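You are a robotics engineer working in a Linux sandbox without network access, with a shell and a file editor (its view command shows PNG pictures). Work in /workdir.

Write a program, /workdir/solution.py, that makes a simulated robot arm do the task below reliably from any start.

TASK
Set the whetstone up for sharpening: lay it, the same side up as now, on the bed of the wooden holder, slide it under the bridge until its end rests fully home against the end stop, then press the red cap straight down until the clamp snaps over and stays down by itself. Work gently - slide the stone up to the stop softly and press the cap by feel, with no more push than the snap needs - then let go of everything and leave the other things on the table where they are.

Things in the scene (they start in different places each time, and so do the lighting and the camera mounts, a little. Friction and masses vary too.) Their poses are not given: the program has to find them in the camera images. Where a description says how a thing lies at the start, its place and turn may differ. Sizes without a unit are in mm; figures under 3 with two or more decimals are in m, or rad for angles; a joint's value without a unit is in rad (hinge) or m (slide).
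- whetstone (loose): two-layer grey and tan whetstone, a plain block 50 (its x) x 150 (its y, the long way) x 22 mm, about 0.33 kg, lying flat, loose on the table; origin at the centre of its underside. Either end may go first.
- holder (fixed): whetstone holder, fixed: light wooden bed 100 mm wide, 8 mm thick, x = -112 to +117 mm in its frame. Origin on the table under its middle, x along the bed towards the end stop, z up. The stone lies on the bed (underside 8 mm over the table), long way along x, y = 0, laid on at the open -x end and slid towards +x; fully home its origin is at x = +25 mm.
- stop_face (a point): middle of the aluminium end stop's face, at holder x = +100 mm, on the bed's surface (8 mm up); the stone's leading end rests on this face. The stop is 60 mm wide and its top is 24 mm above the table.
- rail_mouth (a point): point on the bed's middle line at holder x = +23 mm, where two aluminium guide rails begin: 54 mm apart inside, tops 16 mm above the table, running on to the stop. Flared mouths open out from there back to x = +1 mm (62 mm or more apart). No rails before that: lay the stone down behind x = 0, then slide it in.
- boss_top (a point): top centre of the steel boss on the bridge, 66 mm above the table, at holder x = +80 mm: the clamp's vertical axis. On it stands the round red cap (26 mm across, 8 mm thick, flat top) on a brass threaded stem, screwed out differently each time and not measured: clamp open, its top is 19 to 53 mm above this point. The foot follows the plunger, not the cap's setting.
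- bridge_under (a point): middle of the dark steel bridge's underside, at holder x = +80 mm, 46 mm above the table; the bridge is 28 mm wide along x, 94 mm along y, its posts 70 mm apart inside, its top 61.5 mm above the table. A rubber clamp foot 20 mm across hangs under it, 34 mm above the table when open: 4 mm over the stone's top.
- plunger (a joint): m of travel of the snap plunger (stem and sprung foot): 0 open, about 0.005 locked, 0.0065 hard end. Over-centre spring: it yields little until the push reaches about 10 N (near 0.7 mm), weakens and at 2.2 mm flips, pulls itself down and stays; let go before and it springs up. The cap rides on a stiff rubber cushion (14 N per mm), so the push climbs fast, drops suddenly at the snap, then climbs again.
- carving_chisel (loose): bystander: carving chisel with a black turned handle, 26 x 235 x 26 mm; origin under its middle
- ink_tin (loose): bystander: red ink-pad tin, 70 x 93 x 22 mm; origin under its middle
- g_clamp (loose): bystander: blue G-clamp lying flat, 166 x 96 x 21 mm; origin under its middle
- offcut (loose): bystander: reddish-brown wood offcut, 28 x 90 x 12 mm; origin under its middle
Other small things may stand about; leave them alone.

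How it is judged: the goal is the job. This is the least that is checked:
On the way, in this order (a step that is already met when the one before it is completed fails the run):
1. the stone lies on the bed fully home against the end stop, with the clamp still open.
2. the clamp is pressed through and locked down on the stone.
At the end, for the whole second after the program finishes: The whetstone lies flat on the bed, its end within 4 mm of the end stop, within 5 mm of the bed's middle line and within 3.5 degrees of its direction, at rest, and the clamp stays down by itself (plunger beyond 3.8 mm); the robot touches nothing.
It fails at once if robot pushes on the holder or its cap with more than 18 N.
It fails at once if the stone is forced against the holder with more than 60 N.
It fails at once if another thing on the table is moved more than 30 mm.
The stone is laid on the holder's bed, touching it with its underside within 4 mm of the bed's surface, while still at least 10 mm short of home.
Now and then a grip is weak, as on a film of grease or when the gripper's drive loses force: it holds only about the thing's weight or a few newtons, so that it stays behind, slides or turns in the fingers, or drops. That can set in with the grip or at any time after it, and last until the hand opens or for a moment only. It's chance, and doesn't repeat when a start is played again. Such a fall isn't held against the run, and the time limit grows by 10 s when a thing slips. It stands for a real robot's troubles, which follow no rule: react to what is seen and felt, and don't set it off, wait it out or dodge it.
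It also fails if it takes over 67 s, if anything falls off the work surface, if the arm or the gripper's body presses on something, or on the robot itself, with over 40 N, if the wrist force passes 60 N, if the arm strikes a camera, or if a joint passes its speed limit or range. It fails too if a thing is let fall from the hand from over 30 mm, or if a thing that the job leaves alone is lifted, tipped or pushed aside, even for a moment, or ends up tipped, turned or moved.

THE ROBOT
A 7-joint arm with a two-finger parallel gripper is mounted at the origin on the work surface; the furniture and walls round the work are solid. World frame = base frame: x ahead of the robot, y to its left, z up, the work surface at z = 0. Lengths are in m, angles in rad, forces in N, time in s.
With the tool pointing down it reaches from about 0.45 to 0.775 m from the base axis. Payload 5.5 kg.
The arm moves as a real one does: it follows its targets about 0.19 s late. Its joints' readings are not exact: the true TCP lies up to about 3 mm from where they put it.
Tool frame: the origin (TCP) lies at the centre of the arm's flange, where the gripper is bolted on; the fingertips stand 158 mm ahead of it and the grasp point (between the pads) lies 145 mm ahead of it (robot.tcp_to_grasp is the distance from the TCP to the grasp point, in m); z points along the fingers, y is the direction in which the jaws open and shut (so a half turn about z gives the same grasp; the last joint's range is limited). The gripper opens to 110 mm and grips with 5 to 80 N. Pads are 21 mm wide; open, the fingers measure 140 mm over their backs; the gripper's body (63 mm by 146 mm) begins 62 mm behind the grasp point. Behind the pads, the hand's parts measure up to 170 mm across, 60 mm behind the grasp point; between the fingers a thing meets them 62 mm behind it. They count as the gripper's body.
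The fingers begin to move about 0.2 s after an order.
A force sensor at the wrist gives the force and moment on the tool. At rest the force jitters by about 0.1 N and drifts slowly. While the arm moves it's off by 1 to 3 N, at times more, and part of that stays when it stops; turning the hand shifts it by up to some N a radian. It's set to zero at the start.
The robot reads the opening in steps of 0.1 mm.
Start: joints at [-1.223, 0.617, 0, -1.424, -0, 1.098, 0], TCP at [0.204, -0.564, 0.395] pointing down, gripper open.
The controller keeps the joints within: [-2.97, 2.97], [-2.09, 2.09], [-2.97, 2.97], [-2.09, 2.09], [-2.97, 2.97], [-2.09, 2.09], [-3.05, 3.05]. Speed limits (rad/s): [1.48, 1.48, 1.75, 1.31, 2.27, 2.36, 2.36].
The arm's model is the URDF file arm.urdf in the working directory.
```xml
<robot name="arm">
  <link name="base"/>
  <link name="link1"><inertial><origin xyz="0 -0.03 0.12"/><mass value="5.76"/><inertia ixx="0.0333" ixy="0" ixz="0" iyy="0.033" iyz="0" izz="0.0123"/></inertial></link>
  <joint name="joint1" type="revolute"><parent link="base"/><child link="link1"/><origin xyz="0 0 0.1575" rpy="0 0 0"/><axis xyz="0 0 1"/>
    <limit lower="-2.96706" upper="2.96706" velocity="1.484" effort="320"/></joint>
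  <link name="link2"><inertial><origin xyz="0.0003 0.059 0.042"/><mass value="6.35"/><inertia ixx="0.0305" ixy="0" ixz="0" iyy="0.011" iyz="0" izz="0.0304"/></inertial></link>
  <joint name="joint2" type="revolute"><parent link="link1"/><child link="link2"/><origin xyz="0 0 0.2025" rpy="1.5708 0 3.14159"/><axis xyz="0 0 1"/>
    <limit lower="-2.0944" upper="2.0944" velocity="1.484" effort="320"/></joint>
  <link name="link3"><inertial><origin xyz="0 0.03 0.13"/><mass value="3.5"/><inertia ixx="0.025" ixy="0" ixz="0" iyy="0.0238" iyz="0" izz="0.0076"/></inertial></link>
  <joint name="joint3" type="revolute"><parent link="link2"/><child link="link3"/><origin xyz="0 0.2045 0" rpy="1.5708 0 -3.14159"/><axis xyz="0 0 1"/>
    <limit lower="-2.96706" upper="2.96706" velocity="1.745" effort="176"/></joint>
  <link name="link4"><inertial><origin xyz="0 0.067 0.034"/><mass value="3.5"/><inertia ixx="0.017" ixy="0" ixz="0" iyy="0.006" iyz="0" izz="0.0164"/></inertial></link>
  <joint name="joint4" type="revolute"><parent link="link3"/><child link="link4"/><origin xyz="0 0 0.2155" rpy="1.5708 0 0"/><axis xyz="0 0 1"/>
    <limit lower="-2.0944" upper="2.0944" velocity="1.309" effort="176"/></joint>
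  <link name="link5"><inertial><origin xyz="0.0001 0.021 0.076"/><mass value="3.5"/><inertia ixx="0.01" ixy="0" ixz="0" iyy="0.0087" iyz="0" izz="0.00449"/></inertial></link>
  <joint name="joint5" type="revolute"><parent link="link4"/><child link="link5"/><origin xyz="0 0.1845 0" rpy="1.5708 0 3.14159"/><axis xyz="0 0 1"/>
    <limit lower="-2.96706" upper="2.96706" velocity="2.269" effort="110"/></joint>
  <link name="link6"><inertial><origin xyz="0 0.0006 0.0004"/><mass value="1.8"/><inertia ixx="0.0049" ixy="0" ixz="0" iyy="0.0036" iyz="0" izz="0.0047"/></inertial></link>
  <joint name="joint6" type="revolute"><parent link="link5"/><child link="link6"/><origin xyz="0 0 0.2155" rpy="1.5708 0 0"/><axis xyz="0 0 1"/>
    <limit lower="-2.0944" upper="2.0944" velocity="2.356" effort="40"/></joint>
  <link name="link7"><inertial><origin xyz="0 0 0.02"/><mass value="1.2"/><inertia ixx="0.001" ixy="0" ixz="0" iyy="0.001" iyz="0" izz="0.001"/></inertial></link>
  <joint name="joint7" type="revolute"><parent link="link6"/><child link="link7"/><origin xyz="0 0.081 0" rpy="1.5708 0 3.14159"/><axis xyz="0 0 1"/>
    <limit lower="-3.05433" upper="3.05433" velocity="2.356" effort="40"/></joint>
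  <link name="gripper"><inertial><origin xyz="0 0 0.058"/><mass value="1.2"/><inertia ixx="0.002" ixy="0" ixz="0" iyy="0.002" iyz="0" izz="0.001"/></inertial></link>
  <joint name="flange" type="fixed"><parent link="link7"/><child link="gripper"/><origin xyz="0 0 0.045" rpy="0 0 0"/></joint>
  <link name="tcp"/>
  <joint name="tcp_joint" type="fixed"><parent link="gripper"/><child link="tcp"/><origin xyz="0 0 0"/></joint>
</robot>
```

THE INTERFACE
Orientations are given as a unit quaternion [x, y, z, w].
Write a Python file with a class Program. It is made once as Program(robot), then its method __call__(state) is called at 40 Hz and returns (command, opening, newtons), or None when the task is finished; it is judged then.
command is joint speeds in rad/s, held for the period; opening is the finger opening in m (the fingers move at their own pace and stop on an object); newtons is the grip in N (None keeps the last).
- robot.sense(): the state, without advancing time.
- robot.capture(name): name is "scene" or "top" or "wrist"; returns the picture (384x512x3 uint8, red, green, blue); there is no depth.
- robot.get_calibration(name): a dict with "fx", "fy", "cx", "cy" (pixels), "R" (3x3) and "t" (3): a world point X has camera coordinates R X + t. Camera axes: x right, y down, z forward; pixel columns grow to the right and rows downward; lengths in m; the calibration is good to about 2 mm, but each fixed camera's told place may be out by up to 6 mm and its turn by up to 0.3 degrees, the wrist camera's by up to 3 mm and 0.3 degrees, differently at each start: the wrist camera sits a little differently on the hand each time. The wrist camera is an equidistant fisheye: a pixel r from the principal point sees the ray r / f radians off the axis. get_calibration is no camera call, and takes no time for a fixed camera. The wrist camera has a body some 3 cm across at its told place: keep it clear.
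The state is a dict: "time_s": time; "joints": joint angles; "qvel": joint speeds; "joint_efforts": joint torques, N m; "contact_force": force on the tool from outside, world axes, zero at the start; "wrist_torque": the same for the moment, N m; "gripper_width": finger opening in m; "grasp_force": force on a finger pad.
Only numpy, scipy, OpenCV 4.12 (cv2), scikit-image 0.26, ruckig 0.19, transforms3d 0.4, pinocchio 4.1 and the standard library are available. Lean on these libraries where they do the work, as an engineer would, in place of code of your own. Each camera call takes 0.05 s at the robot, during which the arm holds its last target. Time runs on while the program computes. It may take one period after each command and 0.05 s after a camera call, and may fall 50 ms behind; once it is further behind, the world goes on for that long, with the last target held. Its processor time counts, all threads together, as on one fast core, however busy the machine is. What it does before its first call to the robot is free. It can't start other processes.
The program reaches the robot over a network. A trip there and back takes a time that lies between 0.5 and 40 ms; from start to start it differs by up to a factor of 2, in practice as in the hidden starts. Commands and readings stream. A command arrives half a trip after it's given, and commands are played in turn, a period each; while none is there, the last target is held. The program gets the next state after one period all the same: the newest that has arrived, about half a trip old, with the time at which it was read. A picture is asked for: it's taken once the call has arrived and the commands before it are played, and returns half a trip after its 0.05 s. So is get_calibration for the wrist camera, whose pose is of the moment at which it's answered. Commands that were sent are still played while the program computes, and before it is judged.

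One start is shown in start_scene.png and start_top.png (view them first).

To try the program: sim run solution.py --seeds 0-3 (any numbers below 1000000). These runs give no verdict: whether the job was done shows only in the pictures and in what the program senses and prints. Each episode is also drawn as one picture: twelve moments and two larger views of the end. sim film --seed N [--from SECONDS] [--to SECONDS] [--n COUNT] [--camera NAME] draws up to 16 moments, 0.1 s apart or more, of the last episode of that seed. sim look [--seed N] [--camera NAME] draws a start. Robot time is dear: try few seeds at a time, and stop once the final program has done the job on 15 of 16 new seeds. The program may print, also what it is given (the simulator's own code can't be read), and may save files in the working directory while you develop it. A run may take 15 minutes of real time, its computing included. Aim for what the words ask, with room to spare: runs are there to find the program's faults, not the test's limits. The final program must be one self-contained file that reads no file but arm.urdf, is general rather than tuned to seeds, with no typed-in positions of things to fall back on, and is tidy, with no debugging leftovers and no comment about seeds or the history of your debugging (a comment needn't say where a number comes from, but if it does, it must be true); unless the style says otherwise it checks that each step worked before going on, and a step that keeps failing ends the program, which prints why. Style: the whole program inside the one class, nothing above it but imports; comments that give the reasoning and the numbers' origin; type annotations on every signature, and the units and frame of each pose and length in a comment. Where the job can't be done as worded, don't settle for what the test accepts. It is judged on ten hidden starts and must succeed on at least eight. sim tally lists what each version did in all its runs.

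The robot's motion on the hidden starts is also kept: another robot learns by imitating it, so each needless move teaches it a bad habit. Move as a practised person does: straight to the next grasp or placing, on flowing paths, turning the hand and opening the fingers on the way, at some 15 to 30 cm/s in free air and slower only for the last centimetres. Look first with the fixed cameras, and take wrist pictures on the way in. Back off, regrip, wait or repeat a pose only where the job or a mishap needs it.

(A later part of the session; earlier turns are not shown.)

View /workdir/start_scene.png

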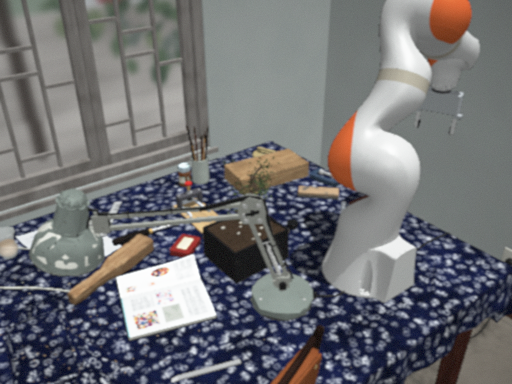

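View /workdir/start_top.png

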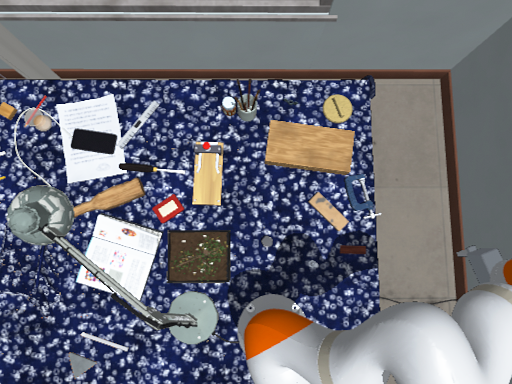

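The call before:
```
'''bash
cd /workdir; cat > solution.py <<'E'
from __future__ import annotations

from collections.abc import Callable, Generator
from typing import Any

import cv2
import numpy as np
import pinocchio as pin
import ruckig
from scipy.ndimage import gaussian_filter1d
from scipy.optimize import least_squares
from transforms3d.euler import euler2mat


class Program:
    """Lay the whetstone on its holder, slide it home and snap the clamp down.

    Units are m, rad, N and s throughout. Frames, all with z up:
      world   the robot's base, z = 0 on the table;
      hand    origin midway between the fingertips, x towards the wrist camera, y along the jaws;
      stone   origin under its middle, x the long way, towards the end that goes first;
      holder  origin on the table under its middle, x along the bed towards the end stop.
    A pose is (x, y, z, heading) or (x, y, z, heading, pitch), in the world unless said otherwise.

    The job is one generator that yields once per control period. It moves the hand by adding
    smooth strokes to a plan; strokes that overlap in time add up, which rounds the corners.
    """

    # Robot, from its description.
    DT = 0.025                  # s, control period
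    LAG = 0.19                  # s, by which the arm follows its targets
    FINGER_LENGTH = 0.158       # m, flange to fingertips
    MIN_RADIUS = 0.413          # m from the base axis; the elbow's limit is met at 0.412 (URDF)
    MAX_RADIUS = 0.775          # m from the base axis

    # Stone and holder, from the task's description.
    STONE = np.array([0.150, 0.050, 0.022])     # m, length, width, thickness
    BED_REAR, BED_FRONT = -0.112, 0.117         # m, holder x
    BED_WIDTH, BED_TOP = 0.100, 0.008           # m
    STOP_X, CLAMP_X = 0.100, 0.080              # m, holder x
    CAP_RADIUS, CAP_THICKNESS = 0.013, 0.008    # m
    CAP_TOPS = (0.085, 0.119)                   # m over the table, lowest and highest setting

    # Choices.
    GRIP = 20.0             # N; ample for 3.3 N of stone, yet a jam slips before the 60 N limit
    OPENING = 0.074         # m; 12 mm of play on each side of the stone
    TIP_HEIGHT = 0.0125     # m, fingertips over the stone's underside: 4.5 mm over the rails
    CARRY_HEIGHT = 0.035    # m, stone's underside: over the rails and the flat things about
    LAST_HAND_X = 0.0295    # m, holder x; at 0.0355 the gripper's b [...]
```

View /workdir/dev/m.png

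```text
0 True [True, True, True] [ 0.433 -0.152  4.91 ] r 0.459 [0.487 0.193 6.091] lead 16.6 rlay 0.476 [0.01  0.001 0.    0.236] clr 6.5 34 8 ms
1 True [True, True, True] [ 0.482 -0.035  4.982] r 0.483 [0.539 0.177 0.226] lead -3.0 rlay 0.490 [ 0.     0.     0.    -0.306] clr 14.6 31 8 ms
2 True [True, True, True] [ 0.477 -0.005  4.673] r 0.477 [0.565 0.202 6.092] lead -3.0 rlay 0.534 [0. 0. 0. 0.] clr 17.7 28 8 ms
3 True [True, True, True] [ 0.461 -0.007  5.307] r 0.461 [0.527 0.162 6.243] lead -3.0 rlay 0.478 [0. 0. 0. 0.] clr 19.7 33 7 ms
4 True [False, True, True] [ 0.437 -0.016  5.343] r 0.437 [0.473 0.146 0.029] lead 24.4 rlay 0.446 [ 0.01   0.001  0.    -0.194] clr 5.2 25 7 ms
5 True [True, True, True] [ 0.388 -0.19   4.277] r 0.432 [0.561 0.219 6.214] lead -3.0 rlay 0.532 [0. 0. 0. 0.] clr 30.5 20 4 ms
6 True [False, True, True] [ 0.417 -0.137  5.06 ] r 0.439 [0.537 0.18  6.246] lead -3.0 rlay 0.495 [0. 0. 0. 0.] clr 34.0 23 4 ms
7 True [True, True, True] [ 0.429 -0.147  4.683] r 0.453 [0.522 0.159 6.283] lead -3.0 rlay 0.472 [0. 0. 0. 0.] clr 28.0 23 4 ms
8 True [False, True, True] [ 0.385 -0.232  0.82 ] r 0.449 [0.485 0.223 0.155] lead 18.4 rlay 0.479 [ 0.05  -0.001  0.    -0.133] clr 6.2 31 7 ms
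9 True [True, True, True] [ 0.406 -0.115  5.1  ] r 0.422 [0.51  0.133 0.097] lead -3.0 rlay 0.450 [0. 0. 0. 0.] clr 16.1 33 8 ms
10 True [True, True, True] [ 0.384 -0.2    4.193] r 0.433 [0.506 0.13  6.153] lead -3.0 rlay 0.451 [ 0.01  -0.001  0.     0.   ] clr 15.0 30 6 ms
11 True [True, True, True] [ 0.473 -0.185  5.176] r 0.508 [0.519 0.232 6.094] lead -3.0 rlay 0.507 [ 0.     0.     0.    -0.184] clr -1.4 29 8 ms
12 True [True, True, True] [ 0.46  -0.059  4.603] r 0.464 [0.471 0.146 6.122] lead 23.0 rlay 0.448 [ 0.     0.     0.    -0.304] clr 5.0 31 8 ms
13 True [True, True, True] [ 0.404 -0.158  5.023] r 0.434 [0.568 0.196 6.199] lead -3.0 rlay 0.531 [0. 0. 0. 0.] clr 27.0 33 8 ms
14 True [True, True, True] [ 0.447 -0.092  4.381] r 0.456 [0.487 0.232 6.256] lead 13.1 rlay 0.485 [0.03  0.005 0.    0.375] clr 5.0 35 4 ms
15 True [True, True, True] [ 0.384 -0.185  4.193] r 0.426 [0.517 0.21  6.106] lead -3.0 rlay 0.494 [0.01  0.    0.    0.383] clr 14.1 32 7 ms
16 True [True, True, True] [ 0.484 -0.065  4.391] r 0.488 [0.555 0.243 6.242] lead -3.0 rlay 0.536 [0. 0. 0. 0.] clr 18.3 29 7 ms
17 True [True, True, True] [ 0.415 -0.027  5.237] r 0.416 [0.498 0.191 6.253] lead 1.0 rlay 0.466 [0.039 0.008 0.    0.203] clr 5.0 32 7 ms
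18 True [True, True, True] [ 0.397 -0.213  0.824] r 0.451 [0.577 0.189 6.214] lead -3.0 rlay 0.536 [0. 0. 0. 0.] clr 19.4 28 7 ms
19 True [True, True, True] [ 0.438 -0.058  4.764] r 0.442 [0.497 0.147 0.037] lead 2.6 rlay 0.448 [ 0.02   0.002  0.    -0.311] clr 5.1 38 7 ms
20 True [False, True, True] [ 0.378 -0.173  4.712] r 0.416 [0.568 0.23  0.027] lead -3.0 rlay 0.541 [0.01  0.001 0.    0.   ] clr 28.3 32 5 ms
21 True [True, True, True] [ 0.418 -0.113  4.931] r 0.433 [0.573 0.235 6.121] lead -3.0 rlay 0.555 [0. 0. 0. 0.] clr 22.2 35 7 ms
22 True [False, True, True] [ 0.473 -0.014  4.69 ] r 0.473 [0.52  0.182 0.104] lead -3.0 rlay 0.475 [0. 0. 0. 0.] clr 21.4 30 7 ms
23 True [True, True, True] [ 0.437 -0.149  4.675] r 0.462 [0.509 0.214 6.238] lead -3.0 rlay 0.482 [0.02  0.002 0.    0.313] clr 10.9 31 9 ms
24 True [False, True, True] [ 0.416 -0.043  4.878] r 0.418 [0.479 0.26  0.021] lead 18.8 rlay 0.496 [0.029 0.007 0.    0.285] clr 5.0 34 8 ms
25 True [True, True, True] [ 0.415 -0.131  4.426] r 0.435 [0.569 0.159 6.166] lead -3.0 rlay 0.520 [0. 0. 0. 0.] clr 21.6 35 6 ms
26 True [True, True, True] [ 0.415 -0.128  4.812] r 0.435 [0.528 0.225 6.283] lead -3.0 rlay 0.503 [0. 0. 0. 0.] clr 23.7 32 6 ms
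27 True [True, True, True] [ 0.455 -0.133  4.882] r 0.474 [0.486 0.162 0.133] lead 14.1 rlay 0.453 [ 0.01   0.     0.    -0.307] clr 5.5 35 7 ms
28 True [True, True, True] [ 0.48  -0.078  4.979] r 0.486 [0.551 0.209 0.207] lead -3.0 rlay 0.512 [ 0.     0.     0.    -0.302] clr 11.6 27 7 ms
29 True [True, True, True] [ 0.381 -0.177  4.141] r 0.420 [0.563 0.125 6.208] lead -3.0 rlay 0.502 [0. 0. 0. 0.] clr 24.9 35 10 ms
30 True [True, True, True] [ 0.444 -0.146  4.38 ] r 0.467 [0.554 0.15  6.171] lead -3.0 rlay 0.503 [0. 0. 0. 0.] clr 18.3 36 7 ms
31 True [True, True, True] [ 0.46  -0.162  5.117] r 0.488 [0.54  0.124 6.283] lead -3.0 rlay 0.478 [ 0.     0.     0.    -0.233] clr 11.5 31 8 ms
32 True [True, True, True] [ 0.394 -0.169  5.105] r 0.429 [0.583 0.172 6.223] lead -3.0 rlay 0.535 [0. 0. 0. 0.] clr 20.1 34 9 ms
33 True [False, True, True] [ 0.493 -0.03   4.408] r 0.494 [0.536 0.241 6.199] lead -3.0 rlay 0.521 [0. 0. 0. 0.] clr 22.2 32 7 ms
34 True [True, True, True] [ 0.491 -0.101  4.605] r 0.501 [0.498 0.232 0.095] lead 5.5 rlay 0.484 [ 0.02   0.003  0.    -0.355] clr 5.4 35 6 ms
35 True [True, True, True] [ 0.434 -0.057  5.117] r 0.437 [0.535 0.131 0.22 ] lead -3.0 rlay 0.473 [0. 0. 0. 0.] clr 27.4 35 7 ms
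36 True [True, True, True] [ 0.404 -0.106  1.046] r 0.417 [0.494 0.154 6.283] lead 8.0 rlay 0.454 [ 0.05   0.003  0.    -0.209] clr 5.0 36 6 ms
37 True [True, True, True] [ 0.451 -0.189  4.533] r 0.489 [0.492 0.151 6.248] lead 4.7 rlay 0.449 [ 0.02  -0.001  0.    -0.343] clr 5.0 31 9 ms
38 True [False, True, True] [ 0.452 -0.038  4.895] r 0.453 [0.563 0.239 0.08 ] lead -3.0 rlay 0.538 [0. 0. 0. 0.] clr 22.8 29 6 ms
39 True [True, True, True] [ 0.425 -0.163  0.87 ] r 0.455 [0.488 0.188 6.223] lead 10.9 rlay 0.466 [0.03  0.001 0.    0.   ] clr 5.0 30 8 ms
```

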